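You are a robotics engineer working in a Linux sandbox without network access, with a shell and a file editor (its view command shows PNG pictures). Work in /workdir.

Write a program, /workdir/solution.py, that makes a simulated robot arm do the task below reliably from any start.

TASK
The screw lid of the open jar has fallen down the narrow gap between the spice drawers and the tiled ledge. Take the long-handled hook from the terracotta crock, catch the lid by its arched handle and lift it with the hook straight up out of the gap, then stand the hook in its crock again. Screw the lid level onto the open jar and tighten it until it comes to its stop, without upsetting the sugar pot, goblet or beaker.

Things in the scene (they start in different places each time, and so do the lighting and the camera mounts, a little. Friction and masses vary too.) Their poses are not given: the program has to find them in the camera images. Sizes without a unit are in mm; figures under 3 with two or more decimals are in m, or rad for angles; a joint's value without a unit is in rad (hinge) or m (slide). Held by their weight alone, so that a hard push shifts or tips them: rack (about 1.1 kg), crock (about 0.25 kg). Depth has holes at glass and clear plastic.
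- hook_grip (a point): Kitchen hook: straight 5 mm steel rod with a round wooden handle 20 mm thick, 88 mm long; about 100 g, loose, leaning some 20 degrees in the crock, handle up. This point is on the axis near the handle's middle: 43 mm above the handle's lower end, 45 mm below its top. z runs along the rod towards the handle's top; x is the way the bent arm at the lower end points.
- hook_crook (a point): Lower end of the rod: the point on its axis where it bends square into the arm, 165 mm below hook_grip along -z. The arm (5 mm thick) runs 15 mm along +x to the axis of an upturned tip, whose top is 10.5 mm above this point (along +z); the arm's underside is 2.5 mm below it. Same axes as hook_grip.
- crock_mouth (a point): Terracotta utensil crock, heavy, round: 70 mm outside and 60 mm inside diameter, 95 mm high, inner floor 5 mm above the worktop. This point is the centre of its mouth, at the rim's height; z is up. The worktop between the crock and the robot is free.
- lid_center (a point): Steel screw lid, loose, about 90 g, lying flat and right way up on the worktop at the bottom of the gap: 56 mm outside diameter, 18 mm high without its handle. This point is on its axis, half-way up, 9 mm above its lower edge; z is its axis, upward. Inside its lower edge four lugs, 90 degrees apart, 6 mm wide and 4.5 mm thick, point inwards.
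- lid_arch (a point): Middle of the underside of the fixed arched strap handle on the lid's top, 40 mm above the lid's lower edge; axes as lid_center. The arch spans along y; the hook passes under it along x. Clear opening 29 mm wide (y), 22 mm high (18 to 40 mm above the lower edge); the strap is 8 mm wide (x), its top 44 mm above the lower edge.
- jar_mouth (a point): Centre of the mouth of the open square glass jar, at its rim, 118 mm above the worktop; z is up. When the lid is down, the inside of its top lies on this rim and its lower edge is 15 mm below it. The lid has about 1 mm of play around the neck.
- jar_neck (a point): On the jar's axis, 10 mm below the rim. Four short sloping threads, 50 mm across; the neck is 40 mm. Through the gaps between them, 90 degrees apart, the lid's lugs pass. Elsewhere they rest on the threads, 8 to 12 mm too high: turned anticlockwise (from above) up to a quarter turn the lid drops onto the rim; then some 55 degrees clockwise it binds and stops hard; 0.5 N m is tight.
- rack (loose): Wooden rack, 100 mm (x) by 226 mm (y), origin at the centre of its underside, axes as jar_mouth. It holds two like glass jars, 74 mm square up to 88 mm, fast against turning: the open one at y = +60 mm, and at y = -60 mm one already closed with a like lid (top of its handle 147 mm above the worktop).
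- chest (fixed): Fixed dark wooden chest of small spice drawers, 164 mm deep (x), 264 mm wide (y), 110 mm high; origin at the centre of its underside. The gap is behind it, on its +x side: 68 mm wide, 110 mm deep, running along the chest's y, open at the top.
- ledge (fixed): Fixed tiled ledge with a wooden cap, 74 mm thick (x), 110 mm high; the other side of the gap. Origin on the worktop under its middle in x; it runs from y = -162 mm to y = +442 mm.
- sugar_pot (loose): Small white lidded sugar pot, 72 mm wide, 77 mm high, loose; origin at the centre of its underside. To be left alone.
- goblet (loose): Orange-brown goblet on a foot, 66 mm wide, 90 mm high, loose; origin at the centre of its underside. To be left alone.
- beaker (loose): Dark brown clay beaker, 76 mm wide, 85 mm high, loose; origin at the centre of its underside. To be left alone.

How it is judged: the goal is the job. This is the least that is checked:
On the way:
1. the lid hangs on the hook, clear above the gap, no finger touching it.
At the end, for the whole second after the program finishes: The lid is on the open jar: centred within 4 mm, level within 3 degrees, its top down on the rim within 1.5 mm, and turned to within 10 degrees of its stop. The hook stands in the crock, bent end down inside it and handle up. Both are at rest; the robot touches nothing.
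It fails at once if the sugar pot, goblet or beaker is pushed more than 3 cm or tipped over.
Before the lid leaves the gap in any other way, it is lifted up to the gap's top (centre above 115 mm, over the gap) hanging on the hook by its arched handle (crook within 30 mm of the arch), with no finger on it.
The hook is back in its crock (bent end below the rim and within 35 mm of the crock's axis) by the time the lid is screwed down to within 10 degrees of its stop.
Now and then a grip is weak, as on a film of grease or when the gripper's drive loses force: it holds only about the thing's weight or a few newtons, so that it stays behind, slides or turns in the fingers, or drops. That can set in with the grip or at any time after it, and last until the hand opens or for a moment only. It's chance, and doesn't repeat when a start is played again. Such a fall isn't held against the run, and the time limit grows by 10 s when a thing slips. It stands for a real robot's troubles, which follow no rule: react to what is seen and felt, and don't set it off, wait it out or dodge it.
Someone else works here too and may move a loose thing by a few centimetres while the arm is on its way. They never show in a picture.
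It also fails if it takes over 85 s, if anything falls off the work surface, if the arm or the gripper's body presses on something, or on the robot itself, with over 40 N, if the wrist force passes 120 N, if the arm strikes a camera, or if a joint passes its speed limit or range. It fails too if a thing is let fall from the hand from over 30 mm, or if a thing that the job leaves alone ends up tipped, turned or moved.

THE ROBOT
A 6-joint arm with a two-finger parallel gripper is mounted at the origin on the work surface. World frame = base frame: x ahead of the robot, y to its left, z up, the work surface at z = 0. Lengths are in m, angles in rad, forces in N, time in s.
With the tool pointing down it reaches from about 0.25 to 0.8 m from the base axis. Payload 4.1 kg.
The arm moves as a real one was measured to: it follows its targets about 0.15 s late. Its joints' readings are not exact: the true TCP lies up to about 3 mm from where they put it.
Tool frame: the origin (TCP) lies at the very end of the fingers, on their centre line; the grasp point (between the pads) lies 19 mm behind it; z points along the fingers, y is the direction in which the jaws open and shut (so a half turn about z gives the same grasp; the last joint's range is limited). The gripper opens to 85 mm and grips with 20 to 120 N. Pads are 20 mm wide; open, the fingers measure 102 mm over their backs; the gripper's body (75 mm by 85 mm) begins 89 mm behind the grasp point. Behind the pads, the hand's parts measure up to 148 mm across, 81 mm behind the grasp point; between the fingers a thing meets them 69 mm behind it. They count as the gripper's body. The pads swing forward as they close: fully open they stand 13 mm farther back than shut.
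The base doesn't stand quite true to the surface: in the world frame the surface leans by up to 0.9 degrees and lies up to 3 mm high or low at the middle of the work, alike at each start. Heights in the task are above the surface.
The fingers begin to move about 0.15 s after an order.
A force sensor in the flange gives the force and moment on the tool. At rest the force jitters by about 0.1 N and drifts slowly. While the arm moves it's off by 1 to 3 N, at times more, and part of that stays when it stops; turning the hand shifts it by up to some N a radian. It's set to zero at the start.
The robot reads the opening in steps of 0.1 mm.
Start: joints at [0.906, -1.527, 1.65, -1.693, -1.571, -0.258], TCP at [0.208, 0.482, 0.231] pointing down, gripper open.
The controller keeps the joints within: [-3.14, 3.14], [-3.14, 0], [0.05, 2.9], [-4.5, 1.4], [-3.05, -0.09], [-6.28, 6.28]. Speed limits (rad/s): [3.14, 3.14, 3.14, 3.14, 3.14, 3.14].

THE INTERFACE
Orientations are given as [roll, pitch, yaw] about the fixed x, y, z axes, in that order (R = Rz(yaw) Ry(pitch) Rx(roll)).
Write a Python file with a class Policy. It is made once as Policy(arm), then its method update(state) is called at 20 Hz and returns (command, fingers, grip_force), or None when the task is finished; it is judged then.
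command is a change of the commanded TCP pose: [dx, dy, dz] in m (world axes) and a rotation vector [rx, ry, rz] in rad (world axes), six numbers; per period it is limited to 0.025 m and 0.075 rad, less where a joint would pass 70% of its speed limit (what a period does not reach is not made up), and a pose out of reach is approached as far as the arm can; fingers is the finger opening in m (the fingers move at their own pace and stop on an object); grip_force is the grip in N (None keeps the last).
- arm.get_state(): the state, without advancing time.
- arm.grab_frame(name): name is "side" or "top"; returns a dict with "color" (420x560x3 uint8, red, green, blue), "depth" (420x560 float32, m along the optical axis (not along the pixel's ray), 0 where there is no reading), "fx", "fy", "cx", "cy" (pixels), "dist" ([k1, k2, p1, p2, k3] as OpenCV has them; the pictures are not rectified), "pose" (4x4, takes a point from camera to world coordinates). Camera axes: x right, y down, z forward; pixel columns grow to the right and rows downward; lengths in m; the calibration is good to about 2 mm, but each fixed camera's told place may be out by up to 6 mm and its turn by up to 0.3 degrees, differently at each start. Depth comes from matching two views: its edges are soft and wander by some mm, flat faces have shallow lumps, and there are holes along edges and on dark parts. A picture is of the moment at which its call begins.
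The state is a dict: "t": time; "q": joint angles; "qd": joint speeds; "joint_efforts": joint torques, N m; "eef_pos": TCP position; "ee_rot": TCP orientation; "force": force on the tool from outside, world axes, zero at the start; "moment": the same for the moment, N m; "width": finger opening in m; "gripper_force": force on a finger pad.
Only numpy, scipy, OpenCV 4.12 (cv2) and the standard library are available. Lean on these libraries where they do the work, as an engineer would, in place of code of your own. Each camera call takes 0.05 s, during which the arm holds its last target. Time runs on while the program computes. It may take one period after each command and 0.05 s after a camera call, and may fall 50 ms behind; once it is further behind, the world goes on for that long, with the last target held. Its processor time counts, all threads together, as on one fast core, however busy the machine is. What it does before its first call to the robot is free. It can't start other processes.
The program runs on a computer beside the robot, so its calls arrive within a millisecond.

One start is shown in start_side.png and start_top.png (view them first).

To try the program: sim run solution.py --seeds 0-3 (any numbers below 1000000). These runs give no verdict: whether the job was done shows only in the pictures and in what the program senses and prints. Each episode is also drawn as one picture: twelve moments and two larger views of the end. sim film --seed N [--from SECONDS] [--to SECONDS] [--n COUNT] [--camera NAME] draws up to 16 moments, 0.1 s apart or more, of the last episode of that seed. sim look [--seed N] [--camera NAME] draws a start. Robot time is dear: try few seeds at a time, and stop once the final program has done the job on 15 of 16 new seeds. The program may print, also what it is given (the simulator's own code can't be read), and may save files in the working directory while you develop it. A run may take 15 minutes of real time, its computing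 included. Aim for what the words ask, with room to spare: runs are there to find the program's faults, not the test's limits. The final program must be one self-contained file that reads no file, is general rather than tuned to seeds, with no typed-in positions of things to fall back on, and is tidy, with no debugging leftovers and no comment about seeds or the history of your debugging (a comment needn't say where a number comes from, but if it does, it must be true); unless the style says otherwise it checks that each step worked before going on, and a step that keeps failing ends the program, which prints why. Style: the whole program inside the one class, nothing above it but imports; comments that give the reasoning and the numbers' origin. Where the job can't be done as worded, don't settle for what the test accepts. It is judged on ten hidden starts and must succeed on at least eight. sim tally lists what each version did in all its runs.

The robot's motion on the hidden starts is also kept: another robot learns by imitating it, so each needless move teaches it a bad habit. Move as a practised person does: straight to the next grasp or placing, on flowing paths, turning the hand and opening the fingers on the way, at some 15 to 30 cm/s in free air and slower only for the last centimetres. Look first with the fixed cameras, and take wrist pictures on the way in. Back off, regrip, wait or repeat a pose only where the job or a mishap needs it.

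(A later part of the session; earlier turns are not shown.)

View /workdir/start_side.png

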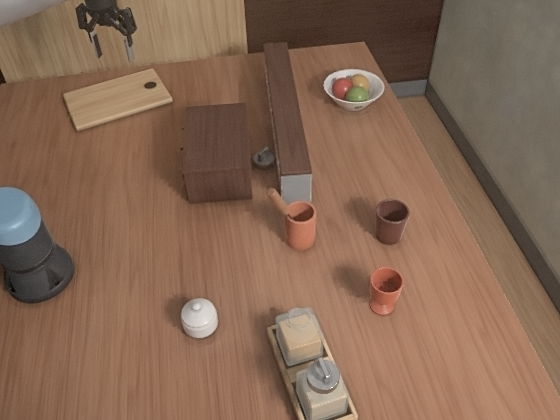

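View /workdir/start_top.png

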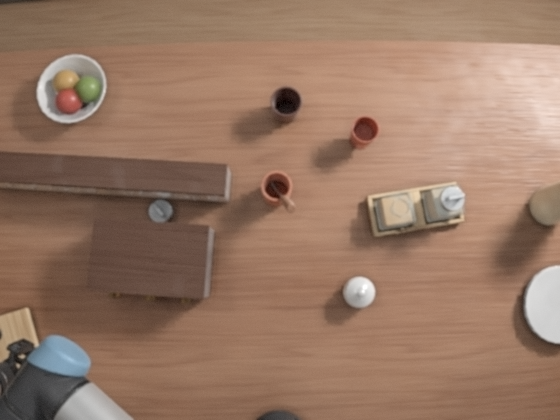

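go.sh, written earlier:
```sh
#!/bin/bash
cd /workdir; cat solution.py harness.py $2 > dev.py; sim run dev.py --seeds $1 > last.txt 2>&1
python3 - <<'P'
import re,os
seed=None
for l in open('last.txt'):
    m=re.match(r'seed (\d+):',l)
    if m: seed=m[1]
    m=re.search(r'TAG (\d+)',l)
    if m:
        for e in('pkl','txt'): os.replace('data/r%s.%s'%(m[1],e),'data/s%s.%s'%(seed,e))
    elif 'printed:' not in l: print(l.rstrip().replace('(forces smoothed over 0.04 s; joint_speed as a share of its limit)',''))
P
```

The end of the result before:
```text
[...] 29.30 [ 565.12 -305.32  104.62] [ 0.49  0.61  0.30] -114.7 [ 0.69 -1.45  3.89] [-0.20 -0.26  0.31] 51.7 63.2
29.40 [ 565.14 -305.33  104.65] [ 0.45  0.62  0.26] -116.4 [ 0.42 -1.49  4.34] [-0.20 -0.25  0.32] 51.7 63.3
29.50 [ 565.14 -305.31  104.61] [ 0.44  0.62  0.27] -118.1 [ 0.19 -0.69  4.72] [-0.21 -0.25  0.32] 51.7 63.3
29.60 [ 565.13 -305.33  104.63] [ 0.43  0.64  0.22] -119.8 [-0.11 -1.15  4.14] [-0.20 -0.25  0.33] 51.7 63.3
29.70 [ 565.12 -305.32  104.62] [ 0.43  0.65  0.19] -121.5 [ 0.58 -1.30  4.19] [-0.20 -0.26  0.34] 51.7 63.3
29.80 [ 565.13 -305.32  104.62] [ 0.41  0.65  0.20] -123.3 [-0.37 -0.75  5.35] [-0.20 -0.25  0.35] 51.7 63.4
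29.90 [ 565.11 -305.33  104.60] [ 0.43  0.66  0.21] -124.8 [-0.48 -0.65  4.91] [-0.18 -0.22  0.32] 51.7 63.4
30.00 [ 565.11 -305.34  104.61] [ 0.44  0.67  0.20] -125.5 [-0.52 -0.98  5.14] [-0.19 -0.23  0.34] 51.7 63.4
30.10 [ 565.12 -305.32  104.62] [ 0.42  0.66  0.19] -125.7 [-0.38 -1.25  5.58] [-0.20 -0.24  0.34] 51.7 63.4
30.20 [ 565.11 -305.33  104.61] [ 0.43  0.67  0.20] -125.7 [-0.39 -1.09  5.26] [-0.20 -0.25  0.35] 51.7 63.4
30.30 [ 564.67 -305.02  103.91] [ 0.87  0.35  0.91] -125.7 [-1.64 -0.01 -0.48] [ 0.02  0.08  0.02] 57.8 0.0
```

```bash
cd /workdir; python3 - <<'E'
from ed import *
rep("self.frame_p = up * np.mean(levels)","self.frame_p = up * np.clip(np.mean(levels), -0.003, 0.003)")
rep("""        self.go(self.lid, R, 0.9)
        yield from self.until()
        self.look("side")
        yield from self.close()
        self.look("side")
        offset = self.R.inv().apply(self.lid - self.p)
""","""        self.go(self.lid + 0.0 * self.UP, R, 0.9)
        self.grip = 25.0
        yield from self.until()
        self.look("side")
        before = self.force
        yield from self.close()
        self.note("push", self.force - before)
        offset = self.R.inv().apply(self.lid - self.p - (self.force - before)[2] / 20000 * self.UP)
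""")
rep("""        self.move_lid(self.rack + 0.145 * self.UP)
""","""        self.move_lid(self.rack + 0.145 * self.UP)
        self.grip = 60.0
""")
rep("""        self.move_lid(self.rack + 0.121 * self.UP, 0.3)
        yield from self.until()
        yield from self.wait(0.1)
        self.zero = self.force, self.moment
        yield from self.press(0.102)
        self.note("landed", self.lid_at(self))
""","""        self.zero = self.force, self.moment
        self.move_lid(self.rack + 0.121 * self.UP, 0.3)
        yield from self.until()
        yield from self.press()
        self.note("landed", self.lid_at(self) - self.rack)
""")
sub('press','''
    def push(self):
        return (self.force - self.zero[0])[2]

    def comply(self, push, turn=0.0, climb=0.0):
        sideways = np.cross(self.UP, self.moment - self.zero[1]) / 0.27
        load = np.linalg.norm(sideways) + 1e-9
        give = sideways / load * np.clip(2.5e-5 * (load - 0.8 - 0.06 * abs(self.push())), 0, 0.0002)
        rise = np.clip(2e-5 * (self.push() - push), -0.0003, 0.0005) + climb
        self.nudge(give + rise * self.UP, turn)

    def press(self):
        steady = 0
        end = self.t + 3.0
        while steady < 4 and self.t < end and self.lid_at(self)[2] > 0.098:
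            touching = self.push() > 2.0
            steady = steady + 1 if touching else 0
            self.comply(5.0, climb=0.0 if touching else -0.0005)
            yield
''')
sub('screw_lid','''
    def screw_lid(self):
        turned = 0
        if self.lid_at(self)[2] > 0.1165:
            raise RuntimeError("rim")
        while self.lid_at(self)[2] > 0.1065 and turned < 2.0:
            if self.push() < 1.5:
                self.comply(5.0, climb=-0.0007)
            else:
                self.comply(6.0, 0.03, 0.00012)
                turned += 0.03
            yield
        self.note("dropped", turned, self.lid_at(self) - self.rack)
        yield from self.press()
        self.note("down", self.lid_at(self) - self.rack)
        self.look("side")
        turned = 0
        self.grip = 90.0
        while turned < 1.6 and (self.moment - self.zero[1])[2] < 0.5:
            rate = np.interp(turned, [0, 0.1, 0.5, 0.7], [0.015, 0.035, 0.035, 0.01])
            self.comply(30.0, -rate)
            turned += rate
            yield
        self.note("tight", turned, self.lid_at(self) - self.rack)
        self.goal.R = self.R
        for _ in range(5):
            self.comply(0.0)
            yield
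''')
rep("""        yield from self.wait(0.2)
        self.look("side")
""","""        yield from self.wait(0.2)
        self.fit_rack(self.look("side"))
        self.note("rack at end", self.rack, self.rack_yaw)
""")
E
./go.sh 1-4; for s in 1 2 3 4; do echo == $s; egrep -v "lid top|edges|holes|gap" data/s$s.txt | cut -c1-150; done
```

```text
seed 1: ran (29.86 s, 0.06 s of it while the program computed)
  peaks : {'wrist_N': 32.28, 'joint_speed': 0.45}
seed 2: ran (21.82 s, 0.07 s of it while the program computed)
  peaks : {'wrist_N': 12.99, 'joint_speed': 0.5}; upsets: ['rack was moved 19 mm at 19.0 s']
    Stopped: rim
seed 3: ran (29.91 s, 0.06 s of it while the program computed)
  peaks : {'wrist_N': 30.7, 'joint_speed': 0.47}; upsets: ['rack was moved 25 mm at 18.8 s']
seed 4: ran (17.01 s, 0.06 s of it while the program computed)
  peaks : {'wrist_N': 2.31, 'joint_speed': 0.44}
    Traceback (most recent call last):
      File "/workdir/dev.py", line 798, in update
        out = super().update(state)
      File "/workdir/dev.py", line 35, in update
        next(self.job)
        ~~~~^^^^^^^^^^
      File "/workdir/dev.py", line 54, in do_job
        yield from self.take_lid()
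      File "/workdir/dev.py", line 166, in take_lid
        self.lid = self.find_lid(self.look("side"), self.lid, 0.07)[0]
                   ~~~~~~~~~~~~~~~~~~~~~~~~~~~~~~~~~~~~~~~~~~~~~~~~^^^
    TypeError: 'NoneType' object is not subscriptable

seed 1 drawn, picture: /workdir/pics/film_15_1.png
seed 2 drawn, picture: /workdir/pics/film_15_2.png
seed 3 drawn, picture: /workdir/pics/film_15_3.png
seed 4 drawn, picture: /workdir/pics/film_15_4.png
4 run
== 1
 0.10 hook [159.2859  23.2886] [ 0.0097 -0.0037  0.0075]
 0.10 crocks [array([ 0.5837, -0.0421,  0.    ]), array([ 0.5855, -0.0528,  0.    ])] lid [0.5702 0.246  0.    ] 11.6494 off 0.0007
 0.10 rack [ 0.5143 -0.2487  0.    ] -0.0955 spot [ 0.4151 -0.0337  0.    ] frame [ 0.    -0.    -0.003]
 2.41 crock moved [0.     0.0001 0.    ]
 4.16 closed 0.0182 59.0224
 5.16 hook seen line 0.14 off 2.0000 0.5000 lean 0.03 match 0.72 spin 0 all 0
 5.16    solve [  1.1422   1.239   -0.2168   2.6741  -0.0546   1.0475 -19.3369] [ 0.0608  0.668  -0.4192  0.2181  0.1444]
 5.91 hook seen line 0.30 off 0.5000 1.5000 lean -0.00 match 0.55 spin -80 all 10
 5.91    solve [ -0.0777  -1.0927  -1.116    3.3551   0.0638   0.287  -18.277 ] [-0.0873  0.7736  0.0171  1.0407  0.2608 -0.3258 -1.6525 -0.1094]
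 6.31 hook seen line 0.18 off 0.0000 0.5000 lean -0.00 match 0.75 spin 10 all 10
 6.31    solve [ -0.1547  -0.9134  -0.3989   3.3861   0.0374  -0.028  -17.318 ] [-0.1847  0.781   0.0063  1.6079  0.0612 -0.2727 -1.1416 -0.0048 -0.01
 6.71 hook seen line 0.21 off -0.5000 0.5000 lean -0.03 match 0.74 spin 10 all 10
 6.71    solve [ -0.0004  -0.7766  -0.0344   3.0267   0.0229  -0.1634 -12.1049] [-0.237   0.7568 -0.1561  2.0243  0.1115 -0.427  -0.8028  0.2361 -0.17
 6.71 lid side [0.5739 0.2412 0.    ]
13.51 crock [ 0.5855 -0.0468  0.    ]
15.71 lid on table [-0.0001  0.0105  0.    ]
17.41 lid on table [-0.0001  0.0099  0.    ]
18.71 closed 0.0542 24.4482
18.71 push [-1.8925  0.5705 10.3264]
19.46 rack [ 0.5148 -0.2427  0.    ] -0.0281
20.71 held lid [-0.0028  0.0026  0.    ]
21.96 landed [-0.    -0.001  0.113]
24.11 dropped 0.8100 [-0.0004 -0.001   0.1063]
24.46 down [ 0.0002 -0.0015  0.1043]
27.01 tight 0.9453 [ 0.0004 -0.0021  0.1044]
28.51 rack at end [ 0.5135 -0.2407  0.    ] -0.0421
== 2
 0.10 hook [150.4077  25.2334] [ 0.0121 -0.0069  0.0075]
 0.10 crocks [array([ 0.6397, -0.0225,  0.    ]), array([ 0.6449, -0.0266,  0.    ])] lid [0.5668 0.2512 0.    ] -70.5168 off -0.0014
 0.10 rack [ 0.5272 -0.2592  0.    ] 0.0132 spot [ 0.4724 -0.0181  0.    ] frame [ 0.     -0.     -0.0029]
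 2.42 crock moved [-0.0018  0.002   0.    ]
 4.17 closed 0.0182 59.0035
 5.17 hook seen line 0.25 off 0.0000 -3.0000 lean -0.00 match 0.75 spin -10 all -10
 5.17    solve [ 0.7942  6.5083  0.1602  1.5627  0.1128 -0.6785 -1.545 ] [ 0.2888  0.7324  0.0939  0.5169 -0.0139]
 5.97 hook seen line 0.05 off -1.0000 -1.5000 lean -0.04 match 0.60 spin -20 all -10
 5.97    solve [  1.3096   0.6898   1.0599   3.9049   0.0265  -0.419  -13.285 ] [ 0.1149  0.966  -0.6234 -0.3037  0.4358  0.9713  1.0808 -0.612 ]
 6.38 hook seen line 0.21 off 1.0000 0.0000 lean -0.00 match 0.85 spin 10 all -10
 6.38    solve [ 1.6046 -0.8968 -0.2471  4.8407  0.1308 -1.0529 -9.462 ] [ 0.0419  0.8418 -0.0549 -0.2464  0.7009  1.6969  0.8729 -0.1017 -0.9001 -0.2
 6.78 hook seen line 0.26 off 0.5000 0.5000 lean -0.00 match 0.88 spin 0 all 0
 6.78    solve [ 0.6925 -0.7815 -0.5779  5.1686  0.2056 -1.7464 -6.4415] [-0.0485  0.7779  0.2099 -0.0104  0.6533  2.1276  1.0053  0.1501 -0.4682 -0.1
 6.78 lid side [0.563  0.2542 0.    ]
13.32 crock [ 0.6409 -0.0216  0.    ]
15.53 lid on table [-0.0008 -0.0046  0.    ]
16.43 lid on table [-0.0008 -0.0044  0.    ]
17.73 closed 0.0542 24.8576
17.73 push [-1.6227  0.0084  8.4878]
18.48 rack [ 0.522  -0.2506  0.    ] 0.0795
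19.73 held lid [-0.0001  0.003   0.    ]
20.48 landed [-0.0001 -0.0004  0.1185]
== 3
 0.10 hook [163.3915  24.1516] [ 0.0114 -0.0034  0.0075]
 0.10 crocks [array([ 0.5962, -0.03  ,  0.    ]), array([ 0.6014, -0.0252,  0.    ])] lid [0.5566 0.1881 0.    ] 5.6319 off 0.0019
 0.10 rack [ 0.5126 -0.27    0.    ] 0.2229 spot [ 0.4289 -0.0198  0.    ] frame [ 0.    -0.    -0.003]
 2.36 crock moved [-0.0025  0.0002  0.    ]
 4.11 closed 0.0182 58.8550
 5.11 hook seen line 0.20 off -0.5000 -0.5000 lean -0.00 match 0.75 spin 10 all 10
 5.11    solve [-0.1551  0.589   0.0395 -0.9784 -0.0147 -0.2821 -0.0146] [ 0.0457 -0.2266  0.0815  0.0614  0.0001]
 5.51 hook seen line 0.16 off 0.5000 0.5000 lean -0.00 match 0.83 spin -10 all 10
 5.51    solve [-0.3407 -0.3582 -0.9349  0.0192  0.0217 -0.8801  0.4709] [ 0.0647 -0.1445  0.4574  0.3732  0.2652 -0.35   -0.3392 -0.2512]
 5.91 hook seen line 0.24 off -0.5000 0.0000 lean -0.00 match 0.91 spin 0 all 10
 5.91    solve [-0.4293  0.1257  0.2435  0.0547 -0.0305 -0.5426  0.6004] [ 0.0149 -0.1991  0.2233  0.3634  0.0534 -0.6535 -0.3361 -0.5633  0.5298 -0.0
 6.31 hook seen line 0.23 off 1.0000 0.0000 lean 0.03 match 0.85 spin 30 all 10
 6.31    solve [-0.1174  0.2599 -0.3305  0.657   0.0001 -0.6758 -3.8127] [ 0.0525 -0.1398  0.4955  0.2783  0.0082 -0.3275 -0.3362 -0.5855  0.8557 -0.0
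 6.31 lid side [0.5511 0.1906 0.    ]
12.71 crock [ 0.598  -0.0278  0.    ]
14.91 lid on table [-0.0015 -0.0006  0.    ]
16.71 lid on table [-0.0016 -0.0007  0.    ]
18.01 closed 0.0542 24.7426
18.01 push [-1.5807  0.5633  9.1327]
18.86 rack [ 0.4929 -0.242   0.    ] 0.2756
20.11 held lid [0.0005 0.0012 0.    ]
21.51 landed [-0.0001 -0.0008  0.1114]
24.21 dropped 1.1100 [-0.0002 -0.0003  0.106 ]
24.66 down [ 0.0005 -0.0009  0.1028]
27.06 tight 0.9153 [ 0.0008 -0.0013  0.103 ]
28.56 rack at end [ 0.4917 -0.2404  0.    ] 0.2765
== 4
 0.10 hook [-170.0575   22.1525] [0.0082 0.0014 0.0075]
 0.10 crocks [array([ 0.634 , -0.0021,  0.    ]), array([ 0.6334, -0.0109,  0.    ])] lid [0.5866 0.2513 0.    ] -12.4484 off 0.0020
 0.10 rack [ 0.5236 -0.2494  0.    ] -0.1495 spot [ 0.4637 -0.0048  0.    ] frame [ 0.    -0.    -0.003]
 2.56 crock moved [ 0.0015 -0.0007  0.    ]
 4.31 closed 0.0182 58.9785
 5.31 hook seen line 0.01 off 3.5000 9.5000 lean -0.00 match 0.26 spin -50 all -50
 5.31    solve [  2.1221 -24.6171  -0.5472   7.2948   0.138    2.7353  -0.1533] [-0.1273  1.0461 -0.5182 -0.2967  0.0012]
 6.06 hook seen line 0.01 off 2.0000 9.5000 lean -0.03 match 0.10 spin -50 all -50
 6.06    solve [ 2.0446 -5.2326 -2.8259  6.5921  0.1939 -0.6893 11.3478] [ -0.0469   0.8979   0.5957   2.6035   0.9104  -0.9712 -13.6881  -2.3883]
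 6.46 hook seen line 0.01 off -8.5000 9.5000 lean 0.04 match 0.05 spin -60 all -50
 6.46    solve [ -2.4271 -18.0356   1.7269   4.4914  -0.0901   0.9616  46.042 ] [-0.6416 -0.4116  0.3403 13.0996 -0.5914 -1.8753 -4.3194 -0.5727 13.40
 6.86 hook seen line 0.01 off 4.5000 -2.0000 lean -0.11 match 0.06 spin -80 all -50
 6.86    solve [ 1.0457  0.9286 -0.3823  4.9573  0.0721  0.0518 36.7912] [ -0.0055  -0.1268   1.1871  12.2239  -0.1717  -0.8518  -5.1804  -0.1533  14.
 6.86 lid side [0.5861 0.2483 0.    ]
13.46 crock [ 0.6362 -0.0068  0.    ]
```

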